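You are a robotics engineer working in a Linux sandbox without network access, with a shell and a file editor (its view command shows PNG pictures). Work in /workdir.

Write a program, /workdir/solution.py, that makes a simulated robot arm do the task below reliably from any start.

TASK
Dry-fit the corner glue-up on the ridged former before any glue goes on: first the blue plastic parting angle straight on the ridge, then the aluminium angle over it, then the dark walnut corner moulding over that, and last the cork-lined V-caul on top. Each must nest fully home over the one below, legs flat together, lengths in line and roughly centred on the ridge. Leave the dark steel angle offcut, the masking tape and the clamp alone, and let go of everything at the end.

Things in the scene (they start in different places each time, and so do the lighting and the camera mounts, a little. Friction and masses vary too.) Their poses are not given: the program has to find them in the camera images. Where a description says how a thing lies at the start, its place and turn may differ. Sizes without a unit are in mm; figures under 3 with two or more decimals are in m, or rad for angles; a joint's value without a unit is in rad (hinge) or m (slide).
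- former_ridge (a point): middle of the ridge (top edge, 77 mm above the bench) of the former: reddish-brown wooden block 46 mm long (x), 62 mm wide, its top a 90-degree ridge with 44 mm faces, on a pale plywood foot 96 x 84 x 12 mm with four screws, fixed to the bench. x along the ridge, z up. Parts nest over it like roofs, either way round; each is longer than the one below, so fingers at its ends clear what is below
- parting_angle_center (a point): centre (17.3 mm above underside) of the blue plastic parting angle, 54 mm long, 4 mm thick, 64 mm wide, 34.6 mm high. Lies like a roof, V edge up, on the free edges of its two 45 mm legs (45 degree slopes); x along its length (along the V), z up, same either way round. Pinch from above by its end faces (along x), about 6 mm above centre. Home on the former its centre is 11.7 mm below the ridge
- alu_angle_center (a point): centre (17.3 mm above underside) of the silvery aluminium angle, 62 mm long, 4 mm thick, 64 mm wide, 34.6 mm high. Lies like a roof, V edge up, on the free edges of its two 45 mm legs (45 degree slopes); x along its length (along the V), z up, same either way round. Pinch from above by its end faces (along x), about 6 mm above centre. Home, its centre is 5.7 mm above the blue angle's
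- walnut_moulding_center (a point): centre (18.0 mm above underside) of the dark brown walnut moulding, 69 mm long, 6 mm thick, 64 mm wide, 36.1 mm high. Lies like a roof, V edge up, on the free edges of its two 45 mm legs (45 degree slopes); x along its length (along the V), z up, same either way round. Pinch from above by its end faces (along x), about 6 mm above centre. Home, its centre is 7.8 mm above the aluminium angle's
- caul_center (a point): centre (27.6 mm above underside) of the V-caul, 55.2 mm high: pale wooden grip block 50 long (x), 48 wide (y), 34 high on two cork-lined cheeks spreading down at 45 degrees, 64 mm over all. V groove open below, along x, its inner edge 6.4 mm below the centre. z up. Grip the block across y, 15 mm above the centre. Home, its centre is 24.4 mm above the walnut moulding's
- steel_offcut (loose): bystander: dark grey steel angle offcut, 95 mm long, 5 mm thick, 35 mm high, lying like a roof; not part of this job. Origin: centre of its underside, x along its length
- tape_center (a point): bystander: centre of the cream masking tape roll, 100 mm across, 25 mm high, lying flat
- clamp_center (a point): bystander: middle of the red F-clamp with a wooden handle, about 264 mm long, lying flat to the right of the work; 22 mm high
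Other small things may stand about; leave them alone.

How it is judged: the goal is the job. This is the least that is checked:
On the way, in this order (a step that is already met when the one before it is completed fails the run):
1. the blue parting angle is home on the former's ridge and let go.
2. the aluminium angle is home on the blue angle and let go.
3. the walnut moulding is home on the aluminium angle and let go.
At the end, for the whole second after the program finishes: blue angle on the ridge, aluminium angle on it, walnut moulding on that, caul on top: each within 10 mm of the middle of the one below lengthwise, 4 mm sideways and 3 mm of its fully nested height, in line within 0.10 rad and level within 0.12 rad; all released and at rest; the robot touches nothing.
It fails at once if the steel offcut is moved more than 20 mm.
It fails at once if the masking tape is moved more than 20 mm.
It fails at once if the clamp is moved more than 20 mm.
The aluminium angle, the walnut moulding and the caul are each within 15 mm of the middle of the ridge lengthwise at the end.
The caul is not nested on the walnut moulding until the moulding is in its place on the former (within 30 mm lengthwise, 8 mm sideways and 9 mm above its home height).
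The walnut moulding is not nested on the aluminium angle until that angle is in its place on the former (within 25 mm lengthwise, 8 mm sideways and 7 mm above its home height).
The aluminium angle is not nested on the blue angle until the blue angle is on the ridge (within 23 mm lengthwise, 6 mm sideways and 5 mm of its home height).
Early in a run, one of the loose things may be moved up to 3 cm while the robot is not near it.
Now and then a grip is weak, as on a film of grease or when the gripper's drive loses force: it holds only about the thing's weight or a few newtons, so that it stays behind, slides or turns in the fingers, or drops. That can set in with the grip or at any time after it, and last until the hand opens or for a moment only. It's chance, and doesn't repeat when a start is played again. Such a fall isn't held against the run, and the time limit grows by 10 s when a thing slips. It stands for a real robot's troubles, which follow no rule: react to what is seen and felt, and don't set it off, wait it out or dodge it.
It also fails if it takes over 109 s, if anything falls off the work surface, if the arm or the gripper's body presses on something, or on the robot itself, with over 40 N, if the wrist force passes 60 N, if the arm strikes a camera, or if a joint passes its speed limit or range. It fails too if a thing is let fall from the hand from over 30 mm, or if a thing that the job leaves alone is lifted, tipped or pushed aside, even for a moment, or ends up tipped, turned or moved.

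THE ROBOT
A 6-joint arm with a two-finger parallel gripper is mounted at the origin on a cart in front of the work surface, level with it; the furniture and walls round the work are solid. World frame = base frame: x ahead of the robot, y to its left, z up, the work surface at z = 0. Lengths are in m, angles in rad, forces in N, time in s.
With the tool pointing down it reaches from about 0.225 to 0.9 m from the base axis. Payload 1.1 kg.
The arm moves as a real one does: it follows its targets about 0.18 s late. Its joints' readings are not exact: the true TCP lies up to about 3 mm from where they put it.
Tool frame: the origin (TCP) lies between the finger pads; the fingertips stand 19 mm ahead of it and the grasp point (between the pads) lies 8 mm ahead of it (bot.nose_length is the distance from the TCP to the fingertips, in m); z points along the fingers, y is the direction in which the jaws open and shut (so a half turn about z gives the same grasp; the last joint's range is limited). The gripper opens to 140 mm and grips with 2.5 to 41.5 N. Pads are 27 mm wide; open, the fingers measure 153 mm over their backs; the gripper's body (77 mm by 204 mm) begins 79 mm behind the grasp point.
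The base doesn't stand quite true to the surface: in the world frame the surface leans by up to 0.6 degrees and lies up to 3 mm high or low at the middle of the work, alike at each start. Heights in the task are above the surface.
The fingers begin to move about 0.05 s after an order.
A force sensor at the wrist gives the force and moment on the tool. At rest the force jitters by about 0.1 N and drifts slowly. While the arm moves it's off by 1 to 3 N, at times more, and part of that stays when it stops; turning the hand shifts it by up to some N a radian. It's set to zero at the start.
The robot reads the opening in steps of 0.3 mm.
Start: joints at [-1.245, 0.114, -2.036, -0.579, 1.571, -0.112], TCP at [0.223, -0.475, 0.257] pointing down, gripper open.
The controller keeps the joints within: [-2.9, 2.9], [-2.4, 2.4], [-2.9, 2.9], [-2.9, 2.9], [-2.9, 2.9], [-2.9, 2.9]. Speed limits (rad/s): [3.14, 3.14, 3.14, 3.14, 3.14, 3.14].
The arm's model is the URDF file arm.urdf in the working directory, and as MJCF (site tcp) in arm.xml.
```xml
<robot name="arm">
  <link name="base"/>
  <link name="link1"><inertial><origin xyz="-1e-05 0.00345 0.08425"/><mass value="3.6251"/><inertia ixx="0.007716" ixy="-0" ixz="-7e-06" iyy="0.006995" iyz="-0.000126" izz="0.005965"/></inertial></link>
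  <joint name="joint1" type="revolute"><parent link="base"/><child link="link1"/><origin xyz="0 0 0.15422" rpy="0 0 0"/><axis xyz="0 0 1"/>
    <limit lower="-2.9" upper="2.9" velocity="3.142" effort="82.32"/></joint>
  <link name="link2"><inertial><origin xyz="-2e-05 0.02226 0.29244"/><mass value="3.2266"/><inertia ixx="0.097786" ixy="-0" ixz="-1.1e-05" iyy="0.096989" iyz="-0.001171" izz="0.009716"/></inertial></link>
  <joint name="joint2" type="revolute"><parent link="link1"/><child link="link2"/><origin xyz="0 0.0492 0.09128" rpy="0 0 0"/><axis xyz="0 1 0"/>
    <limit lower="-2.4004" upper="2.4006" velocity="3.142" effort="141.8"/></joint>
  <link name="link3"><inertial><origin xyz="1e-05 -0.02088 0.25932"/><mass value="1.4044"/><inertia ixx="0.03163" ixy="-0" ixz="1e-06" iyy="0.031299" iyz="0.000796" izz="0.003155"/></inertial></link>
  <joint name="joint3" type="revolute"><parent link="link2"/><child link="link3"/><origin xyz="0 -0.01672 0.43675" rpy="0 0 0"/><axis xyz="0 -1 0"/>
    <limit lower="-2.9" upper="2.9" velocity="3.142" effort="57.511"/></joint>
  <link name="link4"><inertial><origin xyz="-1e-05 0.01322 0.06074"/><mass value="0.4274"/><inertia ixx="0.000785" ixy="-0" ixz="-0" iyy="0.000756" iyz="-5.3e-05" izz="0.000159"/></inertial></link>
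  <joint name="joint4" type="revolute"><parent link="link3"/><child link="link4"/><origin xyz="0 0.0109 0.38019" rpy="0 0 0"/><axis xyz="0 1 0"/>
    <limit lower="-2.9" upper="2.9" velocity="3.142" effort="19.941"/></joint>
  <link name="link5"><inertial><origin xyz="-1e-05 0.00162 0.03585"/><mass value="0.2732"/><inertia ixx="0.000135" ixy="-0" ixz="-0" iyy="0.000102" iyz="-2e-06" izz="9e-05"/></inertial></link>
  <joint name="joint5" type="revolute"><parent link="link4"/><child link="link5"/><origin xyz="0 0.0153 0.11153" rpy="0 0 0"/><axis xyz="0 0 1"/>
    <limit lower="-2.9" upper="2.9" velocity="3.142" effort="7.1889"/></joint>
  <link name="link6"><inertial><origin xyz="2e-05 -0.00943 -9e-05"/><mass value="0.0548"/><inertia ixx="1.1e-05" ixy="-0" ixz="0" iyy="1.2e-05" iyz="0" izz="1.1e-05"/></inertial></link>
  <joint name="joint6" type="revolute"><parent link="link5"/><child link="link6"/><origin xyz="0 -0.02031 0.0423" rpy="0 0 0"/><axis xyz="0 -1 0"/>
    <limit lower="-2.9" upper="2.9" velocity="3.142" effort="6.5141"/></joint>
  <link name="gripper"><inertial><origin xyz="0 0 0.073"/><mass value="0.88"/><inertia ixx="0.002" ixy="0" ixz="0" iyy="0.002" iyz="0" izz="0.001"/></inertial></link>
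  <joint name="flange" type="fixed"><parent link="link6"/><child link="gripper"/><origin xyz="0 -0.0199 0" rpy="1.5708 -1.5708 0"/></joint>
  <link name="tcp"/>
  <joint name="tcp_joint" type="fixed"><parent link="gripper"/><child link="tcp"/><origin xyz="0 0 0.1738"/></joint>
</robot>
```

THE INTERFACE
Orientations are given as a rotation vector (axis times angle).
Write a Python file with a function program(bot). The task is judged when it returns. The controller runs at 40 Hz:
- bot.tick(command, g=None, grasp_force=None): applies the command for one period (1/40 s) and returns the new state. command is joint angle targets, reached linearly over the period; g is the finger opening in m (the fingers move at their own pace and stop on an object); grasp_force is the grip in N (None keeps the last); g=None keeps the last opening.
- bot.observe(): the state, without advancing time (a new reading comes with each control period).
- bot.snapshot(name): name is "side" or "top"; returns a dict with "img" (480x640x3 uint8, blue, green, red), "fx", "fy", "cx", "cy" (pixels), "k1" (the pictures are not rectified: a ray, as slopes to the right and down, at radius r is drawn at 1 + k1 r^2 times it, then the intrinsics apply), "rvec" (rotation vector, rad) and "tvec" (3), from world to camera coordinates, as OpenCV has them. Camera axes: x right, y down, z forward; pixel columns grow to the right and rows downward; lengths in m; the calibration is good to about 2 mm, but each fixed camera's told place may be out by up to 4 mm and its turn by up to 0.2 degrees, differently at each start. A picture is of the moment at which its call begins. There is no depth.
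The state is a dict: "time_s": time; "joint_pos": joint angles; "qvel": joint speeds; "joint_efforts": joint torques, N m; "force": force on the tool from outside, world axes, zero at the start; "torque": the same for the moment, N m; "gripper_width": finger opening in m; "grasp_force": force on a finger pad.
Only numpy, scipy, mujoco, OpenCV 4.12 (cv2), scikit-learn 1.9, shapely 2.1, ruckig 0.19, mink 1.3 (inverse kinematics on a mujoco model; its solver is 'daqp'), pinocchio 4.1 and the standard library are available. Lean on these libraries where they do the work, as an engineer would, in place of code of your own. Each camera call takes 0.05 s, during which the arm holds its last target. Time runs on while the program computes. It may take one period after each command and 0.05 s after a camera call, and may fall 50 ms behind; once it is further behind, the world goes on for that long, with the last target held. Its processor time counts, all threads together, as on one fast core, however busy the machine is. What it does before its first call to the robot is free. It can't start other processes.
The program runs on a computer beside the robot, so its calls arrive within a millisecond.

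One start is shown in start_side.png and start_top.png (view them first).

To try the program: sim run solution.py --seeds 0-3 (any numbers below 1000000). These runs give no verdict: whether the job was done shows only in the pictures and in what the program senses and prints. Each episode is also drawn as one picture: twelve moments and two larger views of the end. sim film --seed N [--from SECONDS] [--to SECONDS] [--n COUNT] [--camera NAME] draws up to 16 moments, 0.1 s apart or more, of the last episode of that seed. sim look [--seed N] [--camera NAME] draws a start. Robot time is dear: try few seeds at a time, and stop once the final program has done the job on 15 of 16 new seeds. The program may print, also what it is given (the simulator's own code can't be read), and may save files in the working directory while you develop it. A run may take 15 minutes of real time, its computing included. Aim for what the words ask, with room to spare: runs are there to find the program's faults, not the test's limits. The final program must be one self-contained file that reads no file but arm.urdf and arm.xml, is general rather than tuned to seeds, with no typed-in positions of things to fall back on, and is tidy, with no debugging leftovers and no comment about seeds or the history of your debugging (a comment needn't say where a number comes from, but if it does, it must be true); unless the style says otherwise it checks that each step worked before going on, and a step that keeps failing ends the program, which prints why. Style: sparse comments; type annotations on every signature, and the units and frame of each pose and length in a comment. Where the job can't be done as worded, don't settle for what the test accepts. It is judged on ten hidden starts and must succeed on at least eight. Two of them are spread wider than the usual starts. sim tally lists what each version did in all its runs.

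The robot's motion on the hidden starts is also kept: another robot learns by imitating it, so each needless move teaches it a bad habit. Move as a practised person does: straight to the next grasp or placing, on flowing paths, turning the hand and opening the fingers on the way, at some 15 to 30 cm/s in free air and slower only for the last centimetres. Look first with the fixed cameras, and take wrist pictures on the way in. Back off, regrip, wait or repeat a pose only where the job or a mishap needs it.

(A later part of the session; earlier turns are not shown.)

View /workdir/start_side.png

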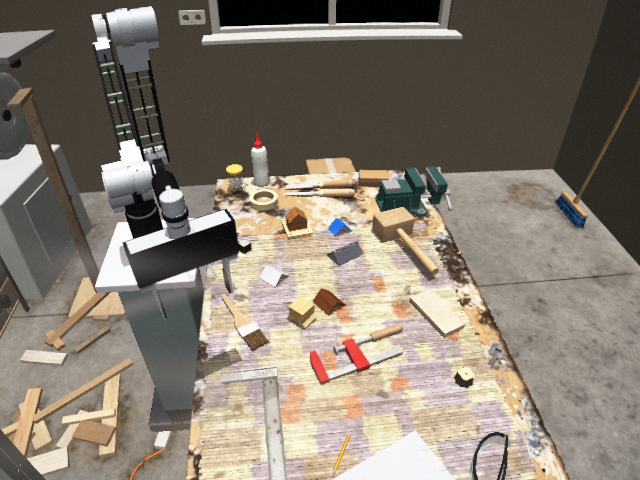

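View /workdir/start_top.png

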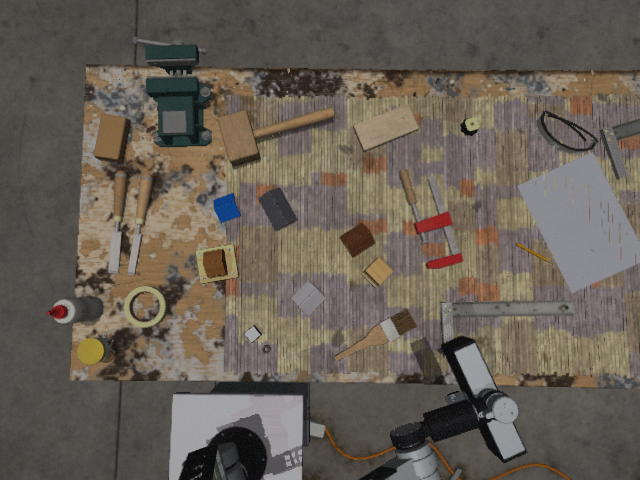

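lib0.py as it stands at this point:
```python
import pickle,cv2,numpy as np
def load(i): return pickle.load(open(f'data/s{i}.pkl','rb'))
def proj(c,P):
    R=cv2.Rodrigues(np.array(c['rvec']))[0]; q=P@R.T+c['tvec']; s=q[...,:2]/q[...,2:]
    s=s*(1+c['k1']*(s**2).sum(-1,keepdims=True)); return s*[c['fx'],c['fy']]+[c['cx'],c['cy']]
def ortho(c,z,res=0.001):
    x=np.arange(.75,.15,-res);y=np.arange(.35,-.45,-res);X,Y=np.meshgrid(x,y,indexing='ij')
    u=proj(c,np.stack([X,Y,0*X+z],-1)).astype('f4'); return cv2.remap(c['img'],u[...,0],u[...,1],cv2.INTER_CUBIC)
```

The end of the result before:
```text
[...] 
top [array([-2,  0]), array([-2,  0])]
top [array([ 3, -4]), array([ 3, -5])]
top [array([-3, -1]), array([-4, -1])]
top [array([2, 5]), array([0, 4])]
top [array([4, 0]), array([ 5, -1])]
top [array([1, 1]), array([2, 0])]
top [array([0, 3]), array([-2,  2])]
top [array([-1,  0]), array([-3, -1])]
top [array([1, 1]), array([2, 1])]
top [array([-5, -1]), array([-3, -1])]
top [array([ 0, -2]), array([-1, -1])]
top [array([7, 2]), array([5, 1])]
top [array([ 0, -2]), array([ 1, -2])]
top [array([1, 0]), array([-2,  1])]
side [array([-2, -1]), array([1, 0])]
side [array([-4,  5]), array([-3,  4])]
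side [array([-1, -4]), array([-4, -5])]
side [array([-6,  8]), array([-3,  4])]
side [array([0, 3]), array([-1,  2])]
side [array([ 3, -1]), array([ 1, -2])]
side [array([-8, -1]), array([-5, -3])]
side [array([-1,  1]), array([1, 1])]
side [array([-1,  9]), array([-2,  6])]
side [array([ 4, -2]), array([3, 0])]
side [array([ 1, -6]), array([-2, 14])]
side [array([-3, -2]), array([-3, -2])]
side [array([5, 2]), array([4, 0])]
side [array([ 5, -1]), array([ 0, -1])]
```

```bash
cd /workdir; cat > vis.py <<'E'
from __future__ import annotations

import itertools
from dataclasses import dataclass
from typing import Any, Callable, Iterator

import cv2
import mink
import mujoco
import numpy as np
from scipy.spatial.transform import Rotation

Array = np.ndarray
# A pose is (x, y, z, yaw) of the middle of a thing's underside: m and rad, world frame.
# Unless a comment says otherwise, lengths are in m, angles in rad and points in the world frame.

ROOT2 = float(np.sqrt(2))
WORK_AREA = ((0.22, 0.80), (-0.52, 0.30))  # x and y ranges searched, m, world frame
BENCH = np.array([0.0, 0.0, 0.0])  # bench height z = (x, y, 1) . BENCH, m, world frame


def bench_height(xy: Array) -> Array:
    return xy[..., :2] @ BENCH[:2] + BENCH[2]


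def turn_z(yaw: float) -> Array:
    c, s = np.cos(yaw), np.sin(yaw)
    return np.array([[c, -s, 0], [s, c, 0], [0, 0, 1]])


# ---------------------------------------------------------------- shapes

@dataclass
class Prism:
    length: float  # m, along the thing's x
    half: list[tuple[float, float]]  # (y >= 0, z) half section from its bottom up, m, thing's frame

    def section(self) -> Array:
        right = [p for p in self.half if p[0] > 0]
        return np.array(self.half + [(-y, z) for y, z in right[::-1]])


def roof(length: float, thickness: float) -> Prism:
    leg, t = 0.045 / ROOT2, thickness / ROOT2
    return Prism(length, [(0, leg - t), (leg - t, 0), (leg, t), (0, leg + t)])


def slab(length: float, width: float, low: float, high: float) -> Prism:
    return Prism(length, [(width / 2, low), (width / 2, high)])


class Shape:
    """A thing's edges as sample points with directions and face normals, m, in its own frame."""

    def __init__(self, name: str, prisms: list[Prism], colour: tuple[float, ...], spread: tuple[float, ...]) -> None:
        self.name, self.prisms = name, prisms
        self.colour, self.spread = np.float32(colour), np.float32(spread)
        self.height = max(z for p in prisms for _, z in p.half)
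        rows = []
        for prism in prisms:
            a = np.insert(prism.section(), 0, 0, axis=1)
            b = np.roll(a, -1, axis=0)
            end = np.array([prism.length / 2, 0, 0])
            out = np.cross(b - a, end)
            out /= np.linalg.norm(out, axis=1, keepdims=True)
            for i in range(len(a)):
                for p, q, n, m in ((a[i] - end, a[i] + end, out[i], out[i - 1]),
                                   (a[i] + end, b[i] + end, out[i], (1, 0, 0)),
                                   (a[i] - end, b[i] - end, out[i], (-1, 0, 0))):
                    size = np.linalg.norm(q - p)
                    count = round(size / 0.005) if size > 0.008 else 0
                    rows += [(p + (q - p) * (k + 0.5) / count, (q - p) / size, n, m) for k in range(count)]
        self.points, self.tangents, self.normals_a, self.normals_b = np.array(rows).transpose(1, 0, 2)


# colours as in Camera.tones
FORMER = Shape("former", [slab(0.096, 0.084, 0, 0.012), Prism(0.046, [(0.031, 0.012), (0.031, 0.046), (0, 0.077)])],
               (-0.4, 0.45, -0.7), (0.25, 0.15, 0.3))
BLUE = Shape("blue angle", [roof(0.054, 0.004)], (-0.6, -1.2, 0.9), (0.4, 0.8, 0.3))
ALU = Shape("aluminium angle", [roof(0.062, 0.004)], (0.2, -0.08, 0.17), (0.2, 0.06, 0.08))
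WALNUT = Shape("walnut moulding", [roof(0.069, 0.006)], (-0.95, 0.45, -0.3), (0.3, 0.15, 0.2))
CAUL = Shape("caul", [roof(0.050, 0.015), slab(0.050, 0.048, 0.0212, 0.0552)], (0.25, 0.15, -0.4), (0.2, 0.12, 0.15))
OFFCUT = Shape("steel offcut", [roof(0.095, 0.005)], (-0.65, -0.12, 0.22), (0.3, 0.1, 0.12))
SHAPES = (BLUE, FORMER, WALNUT, OFFCUT, CAUL, ALU)


class Scene:
    """The arm and the things found so far, as a MuJoCo model for kinematics and lines of sight."""

    def __init__(self) -> None:
        spec = mujoco.MjSpec.from_file("arm.xml")
        box, capsule = mujoco.mjtGeom.mjGEOM_BOX, mujoco.mjtGeom.mjGEOM_CAPSULE
        for link, reach, radius in (("link2", 0.44, 0.07), ("link3", 0.38, 0.06), ("link4", 0.15, 0.05)):
            spec.body(link).add_geom(type=capsule, fromto=[0, 0, 0, 0, 0, reach], size=[radius, 0, 0])
        hand = spec.body("gripper")
        hand.add_geom(type=capsule, fromto=[0, 0, -0.04, 0, 0, 0.02], size=[0.045, 0, 0])
        hand.add_geom(type=box, pos=[0, 0, 0.06], size=[0.042, 0.106, 0.047])
        for name in ("left", "right"):
            hand.add_geom(name=name, type=box, pos=[0, 0.07, 0.148], size=[0.017, 0.010, 0.048])
        for shape in SHAPES:
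            body = spec.worldbody.add_body(name=shape.name, mocap=True, pos=[0, 0, -1])
            for k, (prism, side) in enumerate(itertools.product(shape.prisms, (1, -1))):
                section = prism.half + [(0, z) for _, z in (prism.half[0], prism.half[-1])]
                corners = {(x * prism.length / 2, side * y, z) for x in (1, -1) for y, z in section}
                spec.add_mesh(name=f"{shape.name}{k}", uservert=np.ravel(sorted(corners)))
                body.add_geom(type=mujoco.mjtGeom.mjGEOM_MESH, meshname=f"{shape.name}{k}")
        self.model = spec.compile()
        self.data = mujoco.MjData(self.model)

    def set_arm(self, joints: Array, opening: float) -> None:
        self.data.qpos[:] = joints
        for name, side in (("left", 1), ("right", -1)):
            self.model.geom(name).pos[1] = side * (opening / 2 + 0.008)
        mujoco.mj_kinematics(self.model, self.data)

    def put(self, shape: Shape, pose: Array | None) -> None:
        pose = np.array([0, 0, -1.0, 0]) if pose is None else pose
        k = self.model.body(shape.name).mocapid[0]
        self.data.mocap_pos[k] = pose[:3]
        self.data.mocap_quat[k] = np.cos(pose[3] / 2), 0, 0, np.sin(pose[3] / 2)
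        mujoco.mj_kinematics(self.model, self.data)

    def in_sight(self, eye: Array, points: Array) -> Array:
        rays = points - eye
        reach = np.linalg.norm(rays, axis=1)
        hit, distance = np.zeros(len(rays), np.int32), np.zeros(len(rays))
        mujoco.mj_multiRay(self.model, self.data, eye, (rays / reach[:, None]).ravel(), None, True, -1,
                           hit, distance, None, len(rays), 10.0)
        return (hit < 0) | (distance > reach - 0.001)


# ---------------------------------------------------------------- vision

class Camera:
    def __init__(self, shot: dict[str, Any]) -> None:
        self.image = shot["img"]
        self.rotation = Rotation.from_rotvec(shot["rvec"]).as_matrix()
        self.eye = -self.rotation.T @ shot["tvec"]  # m, world frame
        self.focal, self.centre = np.array([shot["fx"], shot["fy"]]), np.array([shot["cx"], shot["cy"]])
        self.k1 = shot["k1"]

    def project(self, points: Array) -> Array:
        local = (points - self.eye) @ self.rotation.T
        slope = local[..., :2] / local[..., 2:]
        return slope * (1 + self.k1 * (slope ** 2).sum(-1, keepdims=True)) * self.focal + self.centre

    def tones(self, points: Array) -> Array:
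        """Log brightness, log red/green and log blue/green at a grid of points, relative to their median."""
        pixels = self.project(points).astype(np.float32)
        bgr = np.log(cv2.remap(self.image, pixels, None, cv2.INTER_LINEAR).astype(np.float32) + 8)
        tones = cv2.transform(bgr, np.float32([[1 / 3, 1 / 3, 1 / 3], [0, -1, 1], [1, -1, 0]]))
        return tones - np.median(tones[::3, ::3], axis=(0, 1))


class Patch:
    """The colour edges round a point in one picture, and how well a shape's edges lie on them."""

    ZOOM = 2

    def __init__(self, camera: Camera, scene: Scene, point: Array, radius: float) -> None:
        self.camera, self.scene = camera, scene
        half = int(radius * camera.focal[0] / np.linalg.norm(point - camera.eye)) + 4
        middle = np.round(camera.project(point))
        self.corner = middle - half - 0.5
        crop = cv2.getRectSubPix(camera.image, (2 * half + 1, 2 * half + 1), tuple(middle))
        lab = cv2.cvtColor(crop, cv2.COLOR_BGR2LAB).astype(np.float32) * np.float32([0.4, 1, 1])
        lab = cv2.GaussianBlur(cv2.resize(lab, None, fx=self.ZOOM, fy=self.ZOOM, interpolation=cv2.INTER_CUBIC), (0, 0), 0.8)
        gx, gy = (cv2.Sobel(lab, cv2.CV_32F, *order, scale=self.ZOOM / 8) for order in ((1, 0), (0, 1)))
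        total = np.ones((1, 3), np.float32)
        self.tensor = cv2.merge([cv2.transform(gx * gx - gy * gy, total), cv2.transform(2 * gx * gy, total)])

    def edges(self, shape: Shape, pose: Array) -> tuple[Array, Array, Array, float]:
        """Edge samples in sight: offsets from the pose, doubled image normals, weights, and the share unhidden."""
        turn, eye = turn_z(pose[3]), self.camera.eye
        gaze = (eye - pose[:3]) @ turn - shape.points
        front_a, front_b = ((gaze * n).sum(1) > 0 for n in (shape.normals_a, shape.normals_b))
        facing = np.flatnonzero(front_a | front_b)
        offsets = shape.points[facing] @ turn.T
        self.scene.put(shape, pose)
        seen = self.scene.in_sight(eye, pose[:3] + offsets)
        offsets, kept = offsets[seen], facing[seen]
        along = (self.camera.project(pose[:3] + offsets + 0.001 * shape.tangents[kept] @ turn.T)
                 - self.camera.project(pose[:3] + offsets))
        double = 2 * np.arctan2(along[:, 0], -along[:, 1])
        weights = np.hypot(*along.T) * np.where(front_a[kept] & front_b[kept], 0.4, 1.0)
        return offsets, np.float32([np.cos(double), np.sin(double)]).T, weights, float(seen.mean())

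    def scores(self, edges: tuple[Array, Array, Array, float], pose: Array, shifts: Array, turn: float = 0.0) -> Array:
        """Edge agreement, 0 to 1, for the pose turned by `turn` and moved by each of `shifts`."""
        offsets, normals, weights, _ = edges
        if len(offsets) == 0:
            return np.zeros(len(shifts))
        pixels = (self.camera.project(pose[:3] + offsets @ turn_z(turn).T) - self.corner) * self.ZOOM - 0.5
        moves = (self.camera.project(pose[:3] + shifts) - self.camera.project(pose[:3])) * self.ZOOM
        found = cv2.remap(self.tensor, np.float32(pixels) + np.float32(moves)[:, None], None, cv2.INTER_LINEAR)
        strength = np.sqrt(np.maximum(found[..., 0] * normals[:, 0] + found[..., 1] * normals[:, 1], 0))
        return strength / (strength + 6) @ np.float32(weights / weights.sum())


@dataclass
class Fit:
    pose: Array
    score: float  # edge agreement, 0 to 1
    share: float  # of the edges facing the camera, the share unhidden


def square(reach: float, step: float) -> Array:
    """Level shifts on a grid, m, world frame."""
    line = np.arange(-round(reach / step), round(reach / step) + 1) * step
    return np.array([(x, y, 0) for x in line for y in line])


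def refine(patch: Patch, shape: Shape, pose: Array, reach: float, swing: float) -> Fit:
    """Best pose within `reach` (m) and `swing` (rad) of the given one, at the same height."""
    pose = pose.copy()
    for step, yaw_step in ((0.0015, 0.05), (0.0005, 0.02), (0.0002, 0.007)):
        edges, shifts = patch.edges(shape, pose), square(reach, step)
        turns = np.arange(-round(swing / yaw_step), round(swing / yaw_step) + 1) * yaw_step
        table = np.array([patch.scores(edges, pose, shifts, turn) for turn in turns])
        i, j = np.unravel_index(table.argmax(), table.shape)
        pose += [*shifts[j], turns[i]]
        reach, swing = step, yaw_step if swing else 0.0
    return Fit(pose, float(table.max()), edges[3])


def candidates(top: Camera, count: int = 4) -> dict[Shape, list[tuple[Array, float]]]:
    """For each shape, the places on the bench whose colour suits it best, and their misfits."""
    grid = np.stack(np.meshgrid(*(np.arange(*span, 0.003) for span in WORK_AREA), indexing="ij"), -1)
    found, maps = {}, {}
    for shape in SHAPES:
        level = round(shape.height - 0.015 if shape is not CAUL else shape.height, 2)
        if level not in maps:
            maps[level] = top.tones(np.dstack([grid, bench_height(grid) + level]))
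        error = ((maps[level] - shape.colour) / shape.spread) ** 2
        misfit = cv2.blur(np.minimum(error.sum(-1), 16), (13, 13))
        misfit = cv2.GaussianBlur(misfit, (0, 0), 2.0)
        found[shape] = []
        for _ in range(count):
            best, _, (col, row), _ = cv2.minMaxLoc(misfit)
            found[shape].append((grid[row, col], best))
            cv2.circle(misfit, (col, row), 12, 99.0, -1)
    return found


def search(cameras: list[Camera], scene: Scene, shape: Shape, xy: Array) -> list[Fit]:
    """Fit a shape lying on the bench near xy at any yaw; one fit for each camera (top, side)."""
    spot = np.append(xy, bench_height(xy))
    patches = [Patch(camera, scene, spot + (0, 0, shape.height / 2), 0.09) for camera in cameras]
    shifts, slack = square(0.018, 0.002), np.ones((9, 9), np.uint8)
    side = round(np.sqrt(len(shifts)))
    best = (-1.0, spot, 0.0)
    for yaw in np.arange(0, np.pi, np.pi / 8):
        pose = np.append(spot, yaw)
        edges = [patch.edges(shape, pose) for patch in patches]
        for turn in np.pi / 24 * np.arange(-1, 2):
            above, aside = (p.scores(e, pose, shifts, turn) for p, e in zip(patches, edges))
            total = above + cv2.dilate(aside.reshape(side, side), slack).ravel()
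            if total.max() > best[0]:
                best = total.max(), spot + shifts[total.argmax()], yaw + turn
    above = refine(patches[0], shape, np.append(*best[1:]), 0.003, 0.1)
    return [above, refine(patches[1], shape, above.pose, 0.015, 0.0)]
E
cat > tv.py <<'E'
import sys,time
from vis import *
from lib0 import load
np.set_printoptions(precision=3,suppress=True,linewidth=200)
cv2.setNumThreads(1)
sc=Scene()
def draw(cam,shape,pose,Z=4,h=24):
    p=Patch(cam,sc,pose[:3],.09);e=p.edges(shape,pose)
    m=np.round(cam.project(pose[:3]+[0,0,shape.height/2]))
    im=cv2.resize(cv2.getRectSubPix(cam.image,(2*h+1,2*h+1),tuple(m)),None,fx=Z,fy=Z,interpolation=cv2.INTER_CUBIC)
    for u in (cam.project(pose[:3]+e[0])-m+h+.5)*Z-.5: cv2.circle(im,tuple(np.round(u*8).astype(int)),6,(0,255,0),-1,cv2.LINE_AA,3)
    return im
if __name__=='__main__':
  rows=[]
  for s in range(14):
    d=load(s);cams=[Camera(d['top']),Camera(d['side'])]
    sc.set_arm(d['st']['joint_pos'],.14)
    for sh in SHAPES: sc.put(sh,None)
    t=time.process_time();C=candidates(cams[0]);t1=time.process_time()-t;row=[];row2=[]
    print('seed',s)
    for sh in SHAPES:
        R=[(search(cams,sc,sh,xy),m) for xy,m in C[sh]]
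        f,m=max(R,key=lambda r:r[0][0].score+r[0][1].score-.03*r[1])
        sc.put(sh,f[0].pose)
        g=np.array([[f[0].pose[:3]+turn_z(f[0].pose[3])@[a,b,sh.height-(abs(b) if sh is not CAUL else 0)] for a in(-.01,0,.01)] for b in (-.012,.012)])
        grid = np.stack(np.meshgrid(*(np.arange(*span, 0.003) for span in WORK_AREA), indexing="ij"), -1)
        G=np.dstack([grid,0*grid[...,0]+.02]);G[:2,:3]=g
        tone=cams[0].tones(G)[:2,:3].mean((0,1))
        print(f'  {sh.name[:6]:6}',f[0].pose,np.round((f[1].pose-f[0].pose)[:2]*1e3,1),tone,' | '.join(f'{r[0].score:.2f} {r[1].score:.2f} m{m:.1f}' for r,m in R))
        row.append(draw(cams[0],sh,f[0].pose,3,21));row2.append(draw(cams[1],sh,f[1].pose,3,21))
    print(t1,time.process_time()-t)
    rows.append(np.hstack(row+row2))
  cv2.imwrite('pics/fit.png',np.vstack(rows))
E
OMP_NUM_THREADS=1 python tv.py
```

View /workdir/pics/fit.png

```text
seed 0
  blue a [ 0.439 -0.334  0.     1.235] [-4.   1.8] [-0.624 -1.125  0.847] 0.79 0.81 m0.4 | 0.31 0.41 m6.8 | 0.42 0.44 m7.1 | 0.46 0.43 m7.1
  former [0.634 0.052 0.    1.01 ] [-5.2 -3. ] [-0.364  0.295 -0.339] 0.67 0.67 m3.2 | 0.32 0.33 m6.7 | 0.26 0.27 m8.5 | 0.27 0.29 m8.6
  walnut [ 0.543 -0.412  0.     0.194] [-3.5  3.2] [-0.855  0.303 -0.203] 0.65 0.69 m1.8 | 0.62 0.66 m4.8 | 0.36 0.42 m7.7 | 0.64 0.70 m8.8
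  steel  [ 0.603 -0.163  0.     1.41 ] [-4.5  1. ] [-0.542 -0.105  0.227] 0.57 0.61 m0.2 | 0.33 0.47 m0.9 | 0.36 0.61 m1.7 | 0.35 0.31 m2.5
  caul   [0.476 0.071 0.    0.262] [-3.  -8.5] [ 0.146  0.173 -0.171] 0.53 0.44 m3.4 | 0.28 0.33 m5.1 | 0.25 0.32 m5.3 | 0.26 0.28 m5.5
  alumin [ 0.549 -0.033  0.     2.306] [-4.7  0. ] [ 0.282 -0.079  0.178] 0.62 0.73 m0.3 | 0.23 0.79 m1.0 | 0.33 0.41 m1.3 | 0.25 0.42 m1.7
0.020663569999999964 1.19095931
seed 1
  blue a [ 0.479 -0.331  0.     0.332] [ 5.5 -6.7] [-0.582 -1.158  0.849] 0.79 0.86 m0.5 | 0.41 0.86 m6.3 | 0.46 0.47 m6.7 | 0.42 0.51 m6.8
  former [0.457 0.052 0.    2.044] [ 6.  -9.2] [-0.378  0.334 -0.346] 0.69 0.64 m2.5 | 0.30 0.37 m8.0 | 0.26 0.26 m8.4 | 0.26 0.36 m8.7
  walnut [ 0.466 -0.131  0.    -0.07 ] [ 5.3 -9.3] [-0.896  0.3   -0.149] 0.66 0.80 m2.0 | 0.33 0.53 m4.5 | 0.37 0.33 m7.9 | 0.37 0.38 m9.4
  steel  [0.605 0.052 0.    1.128] [  5.5 -12.4] [-0.482 -0.142  0.243] 0.57 0.58 m0.5 | 0.44 0.58 m0.6 | 0.38 0.45 m2.1 | 0.33 0.58 m2.9
  caul   [ 0.663 -0.174  0.     1.702] [ 5. -8.] [ 0.205  0.14  -0.264] 0.67 0.56 m1.7 | 0.28 0.29 m4.8 | 0.30 0.40 m5.1 | 0.20 0.41 m5.3
  alumin [ 0.571 -0.412  0.     2.376] [ 4.5 -6.6] [ 0.148 -0.115  0.167] 0.39 0.37 m0.7 | 0.56 0.61 m0.8 | 0.22 0.44 m1.2 | 0.34 0.35 m1.6
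0.017397389999999957 1.0888676290000001
seed 2
  blue a [0.472 0.06  0.    0.758] [-4.  3.] [-0.669 -1.089  0.868] 0.81 0.85 m0.7 | 0.49 0.51 m6.7 | 0.51 0.51 m7.1 | 0.35 0.80 m7.4
  former [ 0.543 -0.14   0.     1.09 ] [-1.8  3.5] [-0.414  0.276 -0.382] 0.68 0.64 m3.1 | 0.37 0.33 m7.4 | 0.20 0.34 m8.2 | 0.31 0.32 m8.4
  walnut [ 0.666 -0.137  0.     1.185] [-2.   4.8] [-0.902  0.287 -0.201] 0.67 0.72 m1.6 | 0.55 0.63 m5.5 | 0.34 0.47 m7.8 | 0.32 0.58 m8.6
  steel  [ 0.646 -0.321  0.     0.936] [-1.8  4.7] [-0.6   -0.113  0.258] 0.66 0.70 m0.4 | 0.66 0.70 m1.3 | 0.43 0.56 m2.8 | 0.33 0.47 m3.8
  caul   [0.638 0.06  0.    2.107] [-2.2  1.9] [ 0.218  0.137 -0.254] 0.65 0.51 m2.6 | 0.24 0.32 m4.6 | 0.30 0.37 m4.7 | 0.22 0.31 m4.9
  alumin [ 0.513 -0.321  0.     1.054] [-1.7  5.3] [ 0.172 -0.104  0.197] 0.41 0.44 m0.5 | 0.64 0.67 m0.6 | 0.21 0.68 m1.1 | 0.32 0.41 m1.6
0.01718984999999984 1.1032474499999996
seed 3
  blue a [0.613 0.052 0.    0.959] [ 1.  -6.2] [-0.665 -1.06   0.822] 0.77 0.81 m0.5 | 0.32 0.82 m6.3 | 0.32 0.80 m6.7 | 0.49 0.47 m7.0
  former [ 0.685 -0.192  0.     1.651] [ 1.  -1.6] [-0.458  0.267 -0.329] 0.65 0.71 m3.7 | 0.35 0.30 m7.0 | 0.29 0.28 m8.4 | 0.26 0.30 m8.6
  walnut [ 0.425 -0.347  0.     2.742] [2.7 1.7] [-0.809  0.286 -0.138] 0.66 0.74 m1.9 | 0.66 0.73 m4.8 | 0.37 0.36 m7.9 | 0.31 0.73 m9.0
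  steel  [0.453 0.044 0.    1.191] [ 3.5 -4.1] [-0.602 -0.106  0.226] 0.63 0.60 m0.2 | 0.38 0.59 m0.6 | 0.34 0.36 m1.4 | 0.44 0.39 m2.1
  caul   [ 0.58  -0.278  0.     2.117] [ 2. -2.] [ 0.254  0.132 -0.203] 0.59 0.61 m2.5 | 0.27 0.31 m4.9 | 0.22 0.29 m5.0 | 0.30 0.33 m5.3
  alumin [ 0.549 -0.156  0.     0.088] [ 2.7 -0.4] [ 0.136 -0.1    0.187] 0.52 0.63 m0.3 | 0.27 0.79 m1.0 | 0.43 0.50 m1.5 | 0.26 0.39 m1.7
0.01679750000000002 1.1213407000000002
seed 4
  blue a [0.465 0.046 0.    0.936] [ 0.7 -5.6] [-0.708 -1.312  0.845] 0.79 0.82 m0.6 | 0.55 0.50 m7.2 | 0.44 0.47 m7.4 | 0.51 0.49 m8.0
  former [ 0.588 -0.35   0.     1.084] [ 3.5 -2.5] [-0.412  0.301 -0.364] 0.64 0.67 m3.3 | 0.30 0.29 m6.6 | 0.29 0.25 m8.2 | 0.29 0.29 m8.3
  walnut [ 0.598 -0.155  0.     1.097] [ 2.5 -3. ] [-0.83   0.339 -0.182] 0.67 0.68 m1.3 | 0.54 0.63 m5.2 | 0.37 0.41 m7.1 | 0.37 0.41 m8.4
  steel  [ 0.488 -0.243  0.     1.689] [ 2.7 -3.3] [-0.641 -0.154  0.197] 0.69 0.69 m0.2 | 0.46 0.69 m1.2 | 0.31 0.38 m2.6 | 0.32 0.00 m4.1
  caul   [0.627 0.066 0.    0.943] [ 1.3 -4.7] [ 0.174 -0.002 -0.215] 0.53 0.53 m3.7 | 0.27 0.30 m4.6 | 0.35 0.35 m4.7 | 0.23 0.31 m5.0
  alumin [ 0.583 -0.025  0.     0.99 ] [ 2.3 -2.3] [ 0.269 -0.059  0.207] 0.59 0.66 m0.5 | 0.39 0.40 m0.5 | 0.45 0.35 m1.1 | 0.30 0.41 m1.2
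0.017443459999999966 1.031614919
seed 5
  blue a [ 0.419 -0.198  0.     0.866] [-1.   2.8] [-0.709 -1.24   0.897] 0.78 0.84 m0.5 | 0.38 0.80 m6.7 | 0.51 0.59 m6.8 | 0.40 0.35 m6.9
  former [0.451 0.046 0.    1.316] [-0.5  2.2] [-0.502  0.286 -0.379] 0.68 0.70 m3.3 | 0.33 0.38 m7.5 | 0.22 0.32 m8.1 | 0.27 0.32 m8.4
  walnut [0.615 0.05  0.    2.225] [-1.   3.8] [-0.896  0.29  -0.165] 0.66 0.72 m1.6 | 0.58 0.80 m3.9 | 0.45 0.43 m7.4 | 0.31 0.44 m8.9
  steel  [ 0.664 -0.122  0.     0.684] [-1.   1.3] [-0.683 -0.113  0.234] 0.68 0.74 m0.2 | 0.51 0.74 m1.2 | 0.31 0.37 m2.0 | 0.36 0.74 m2.1
  caul   [ 0.61  -0.364  0.     1.554] [ 1.7 -0.8] [ 0.142  0.028 -0.217] 0.57 0.56 m3.8 | 0.30 0.30 m4.5 | 0.34 0.40 m4.7 | 0.23 0.31 m4.9
  alumin [ 0.554 -0.199  0.    -0.013] [0.5 3. ] [ 0.142 -0.123  0.183] 0.42 0.42 m0.7 | 0.57 0.69 m0.8 | 0.29 0.77 m1.0 | 0.36 0.00 m1.8
0.015028110000000261 1.07600753
seed 6
  blue a [0.607 0.039 0.    1.279] [3.  2.5] [-0.41  -0.424  0.756] 0.69 0.76 m1.6 | 0.32 0.65 m6.8 | 0.23 0.47 m7.1 | 0.45 0.50 m7.8
  former [ 0.689 -0.143  0.     1.407] [2.5 4.2] [-0.32   0.233 -0.278] 0.57 0.69 m4.6 | 0.27 0.35 m7.7 | 0.26 0.32 m8.1 | 0.20 0.25 m8.8
  walnut [0.48  0.054 0.    2.144] [5. 2.] [-0.688  0.194 -0.085] 0.59 0.69 m4.6 | 0.56 0.66 m6.7 | 0.32 0.69 m7.4 | 0.35 0.46 m8.6
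  steel  [ 0.468 -0.166  0.     1.447] [3.2 3.5] [-0.53  -0.052  0.182] 0.63 0.71 m0.8 | 0.40 0.71 m1.8 | 0.00 0.34 m2.7 | 0.26 0.33 m2.8
  caul   [ 0.606 -0.295  0.     0.765] [1.7 4.3] [ 0.162  0.026 -0.186] 0.57 0.58 m4.0 | 0.28 0.33 m4.8 | 0.15 0.31 m5.2 | 0.34 0.37 m5.3
  alumin [ 0.547 -0.379  0.     0.544] [2.2 7. ] [ 0.164 -0.087  0.185] 0.54 0.64 m0.2 | 0.32 0.46 m0.9 | 0.19 0.78 m1.1 | 0.29 0.00 m1.8
0.017403579999999863 1.0950879600000007
seed 7
  blue a [ 0.635 -0.101  0.     1.373] [-3.8  0.4] [-0.663 -1.224  0.885] 0.77 0.80 m0.3 | 0.47 0.52 m6.7 | 0.37 0.60 m6.8 | 0.33 0.37 m7.2
  former [ 0.581 -0.279  0.     1.252] [-4.8  1. ] [-0.531  0.295 -0.345] 0.65 0.69 m3.2 | 0.32 0.36 m6.4 | 0.27 0.29 m8.4 | 0.23 0.27 m9.1
  walnut [ 0.551 -0.149  0.     1.528] [-3.8 -1.2] [-0.809  0.314 -0.219] 0.67 0.68 m1.2 | 0.48 0.61 m4.1 | 0.33 0.47 m7.4 | 0.37 0.66 m8.5
  steel  [0.635 0.061 0.    2.494] [-4.8 -5.2] [-0.624 -0.12   0.229] 0.61 0.70 m0.2 | 0.29 0.34 m1.7 | 0.32 0.52 m2.0 | 0.28 0.43 m2.2
  caul   [ 0.435 -0.334  0.    -0.03 ] [-7.5  2.2] [ 0.223  0.047 -0.254] 0.58 0.56 m2.3 | 0.26 0.32 m4.7 | 0.31 0.38 m4.9 | 0.23 0.35 m5.2
  alumin [0.46  0.065 0.    1.178] [-4.8 -3.3] [ 0.191 -0.107  0.194] 0.61 0.63 m0.5 | 0.26 0.00 m1.0 | 0.45 0.51 m1.1 | 0.36 0.49 m1.3
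0.016652829999999952 1.1634302190000003
seed 8
  blue a [0.476 0.048 0.    1.346] [ 2.5 -8.5] [-0.754 -1.176  0.875] 0.77 0.75 m0.5 | 0.51 0.44 m6.9 | 0.31 0.42 m7.0 | 0.33 0.40 m7.0
  former [ 0.51  -0.131  0.     1.87 ] [ 2.  -6.8] [-0.492  0.29  -0.371] 0.59 0.69 m3.0 | 0.31 0.31 m6.5 | 0.32 0.30 m7.9 | 0.27 0.24 m8.0
  walnut [ 0.514 -0.348  0.     1.117] [ 2.  -4.5] [-0.863  0.366 -0.199] 0.68 0.67 m1.1 | 0.64 0.76 m4.4 | 0.19 0.46 m6.9 | 0.38 0.40 m7.3
  steel  [ 0.309 -0.068  0.     2.024] [ 3.2 -6.3] [-0.701 -0.148  0.226] 0.68 0.65 m0.2 | 0.68 0.65 m0.7 | 0.46 0.37 m2.0 | 0.31 0.35 m2.1
  caul   [ 0.646 -0.255  0.     2.769] [ 2.  -6.3] [ 0.169 -0.019 -0.218] 0.55 0.59 m3.8 | 0.31 0.26 m4.4 | 0.31 0.30 m4.5 | 0.32 0.29 m4.8
  alumin [0.612 0.054 0.    1.121] [ 0.8 -9.7] [ 0.3   -0.135  0.175] 0.19 0.64 m1.2 | 0.55 0.62 m1.3 | 0.35 0.34 m1.4 | 0.33 0.00 m2.0
0.019174059999999216 1.11221954
seed 9
  blue a [ 0.535 -0.023  0.     1.024] [-10.7   1.6] [-0.708 -1.072  0.852] 0.79 0.82 m0.5 | 0.52 0.52 m6.6 | 0.22 0.52 m6.8 | 0.45 0.49 m6.8
  former [ 0.633 -0.261  0.     1.856] [-9.5  1.1] [-0.496  0.292 -0.417] 0.70 0.70 m3.1 | 0.31 0.32 m7.8 | 0.31 0.32 m8.1 | 0.25 0.24 m8.2
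  walnut [0.477 0.067 0.    2.094] [-9.8 -1.5] [-0.941  0.337 -0.235] 0.65 0.68 m1.1 | 0.57 0.54 m4.1 | 0.36 0.46 m6.3 | 0.37 0.40 m7.4
  steel  [0.619 0.059 0.    2.037] [-9.8 -2. ] [-0.674 -0.098  0.258] 0.64 0.65 m0.3 | 0.39 0.64 m0.8 | 0.34 0.41 m2.8 | 0.33 0.61 m3.3
  caul   [ 0.467 -0.093  0.    -0.043] [-11.   1.] [ 0.149  0.147 -0.225] 0.63 0.67 m2.3 | 0.28 0.33 m4.6 | 0.24 0.29 m4.8 | 0.23 0.31 m5.0
  alumin [ 0.478 -0.331  0.     1.739] [-8.2  2.3] [ 0.188 -0.075  0.181] 0.54 0.60 m0.2 | 0.35 0.47 m0.6 | 0.25 0.37 m1.3 | 0.35 0.47 m1.5
0.018374449999999598 1.0892928800000004
seed 10
  blue a [ 0.601 -0.289  0.     2.645] [-0.7  4.7] [-0.421 -0.695  0.777] 0.79 0.85 m1.2 | 0.39 0.76 m6.7 | 0.44 0.41 m8.0 | 0.29 0.35 m8.4
  former [ 0.437 -0.245  0.     1.158] [-0.8  5. ] [-0.291  0.271 -0.244] 0.67 0.61 m4.5 | 0.33 0.29 m7.8 | 0.33 0.28 m8.4 | 0.26 0.27 m8.9
  walnut [ 0.675 -0.085  0.     2.598] [-2.   2.1] [-0.712  0.24  -0.071] 0.66 0.72 m4.3 | 0.55 0.62 m7.0 | 0.56 0.71 m7.6 | 0.39 0.28 m9.7
  steel  [0.609 0.061 0.    2.326] [-3.7  1.4] [-0.454 -0.088  0.17 ] 0.59 0.57 m1.0 | 0.59 0.57 m1.5 | 0.31 0.38 m2.2 | 0.00 0.34 m2.6
  caul   [0.464 0.044 0.    2.474] [-0.7  2.5] [ 0.119  0.146 -0.222] 0.62 0.52 m2.7 | 0.24 0.29 m5.1 | 0.32 0.33 m5.2 | 0.31 0.31 m5.4
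  alumin [ 0.468 -0.087  0.     2.507] [-2.2  5.4] [ 0.215 -0.096  0.194] 0.61 0.68 m0.4 | 0.43 0.43 m0.5 | 0.22 0.71 m1.2 | 0.34 0.00 m1.7
0.018718470000001375 1.1122706400000002
seed 11
  blue a [ 0.487 -0.203  0.     0.674] [6.  5.7] [-0.586 -1.274  0.868] 0.81 0.85 m0.5 | 0.41 0.50 m6.9 | 0.44 0.43 m7.0 | 0.35 0.59 m7.7
  former [0.449 0.066 0.    1.034] [5.8 4.7] [-0.336  0.282 -0.392] 0.64 0.60 m3.1 | 0.33 0.30 m7.1 | 0.26 0.24 m8.5 | 0.26 0.28 m8.7
  walnut [ 0.567 -0.229  0.     0.742] [7.  4.8] [-0.816  0.283 -0.196] 0.63 0.69 m1.9 | 0.67 0.50 m5.2 | 0.35 0.40 m8.0 | 0.29 0.53 m8.3
  steel  [0.618 0.05  0.    1.679] [6.2 1.8] [-0.54  -0.096  0.246] 0.56 0.57 m0.3 | 0.54 0.57 m0.6 | 0.35 0.37 m1.9 | 0.36 0.46 m2.4
  caul   [ 0.426 -0.315  0.     0.319] [6.5 3.8] [ 0.224  0.162 -0.222] 0.68 0.54 m2.0 | 0.24 0.30 m4.8 | 0.30 0.32 m5.0 | 0.23 0.25 m5.2
  alumin [ 0.555 -0.401  0.     1.528] [7.5 4.7] [ 0.185 -0.098  0.169] 0.42 0.43 m0.6 | 0.51 0.59 m0.9 | 0.22 0.00 m1.4 | 0.36 0.38 m1.7
0.018133439999999723 1.1319068789999989
seed 12
  blue a [0.62  0.068 0.    0.866] [-6.7 -3.4] [-0.723 -1.301  0.872] 0.77 0.83 m0.5 | 0.35 0.79 m6.8 | 0.50 0.53 m6.8 | 0.36 0.57 m7.4
  former [ 0.512 -0.202  0.     1.191] [-4.  -1.5] [-0.418  0.303 -0.36 ] 0.66 0.72 m3.2 | 0.33 0.32 m8.0 | 0.27 0.24 m8.2 | 0.26 0.31 m8.4
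  walnut [ 0.634 -0.255  0.     0.916] [-4.  -1.5] [-0.867  0.289 -0.173] 0.66 0.72 m1.9 | 0.63 0.74 m5.0 | 0.40 0.40 m7.5 | 0.22 0.49 m7.7
  steel  [0.461 0.043 0.    0.997] [-6.  -5.5] [-0.661 -0.113  0.232] 0.66 0.65 m0.2 | 0.66 0.65 m0.6 | 0.30 0.38 m2.0 | 0.30 0.35 m3.0
  caul   [ 0.374 -0.23   0.     1.776] [-4.  -1.5] [ 0.178  0.133 -0.203] 0.68 0.65 m2.5 | 0.27 0.34 m4.8 | 0.33 0.38 m4.9 | 0.21 0.34 m5.1
  alumin [ 0.532 -0.078  0.    -0.101] [-4.8 -2.8] [ 0.299 -0.104  0.203] 0.38 0.46 m0.5 | 0.62 0.71 m0.7 | 0.21 0.34 m1.0 | 0.35 0.37 m1.3
0.016783349999998975 1.14438687
seed 13
  blue a [0.454 0.067 0.    0.667] [-5.2  1.5] [-0.366 -0.548  0.751] 0.77 0.84 m1.7 | 0.43 0.48 m7.4 | 0.29 0.43 m7.7 | 0.48 0.49 m7.8
  former [0.623 0.035 0.    1.279] [-4.8 -1. ] [-0.373  0.253 -0.265] 0.67 0.70 m4.1 | 0.34 0.37 m6.6 | 0.26 0.29 m8.9 | 0.23 0.29 m9.4
  walnut [ 0.543 -0.08   0.    -0.167] [-4.  -0.8] [-0.642  0.252 -0.114] 0.62 0.79 m4.0 | 0.58 0.69 m5.5 | 0.34 0.44 m9.6 | 0.36 0.50 m9.8
  steel  [ 0.454 -0.291  0.     1.564] [-4.2  0.8] [-0.479 -0.079  0.208] 0.61 0.69 m0.6 | 0.47 0.65 m1.0 | 0.00 0.19 m2.9 | 0.37 0.45 m3.0
  caul   [ 0.423 -0.093  0.     2.611] [-4.   1.8] [ 0.15   0.144 -0.242] 0.62 0.59 m2.3 | 0.24 0.33 m5.0 | 0.34 0.35 m5.2 | 0.28 0.34 m5.3
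  alumin [ 0.533 -0.265  0.     1.732] [-4.   3.3] [ 0.248 -0.119  0.168] 0.59 0.66 m0.5 | 0.41 0.46 m0.7 | 0.26 0.85 m1.1 | 0.29 0.48 m2.0
0.01750403999999861 1.1327271200000002
```

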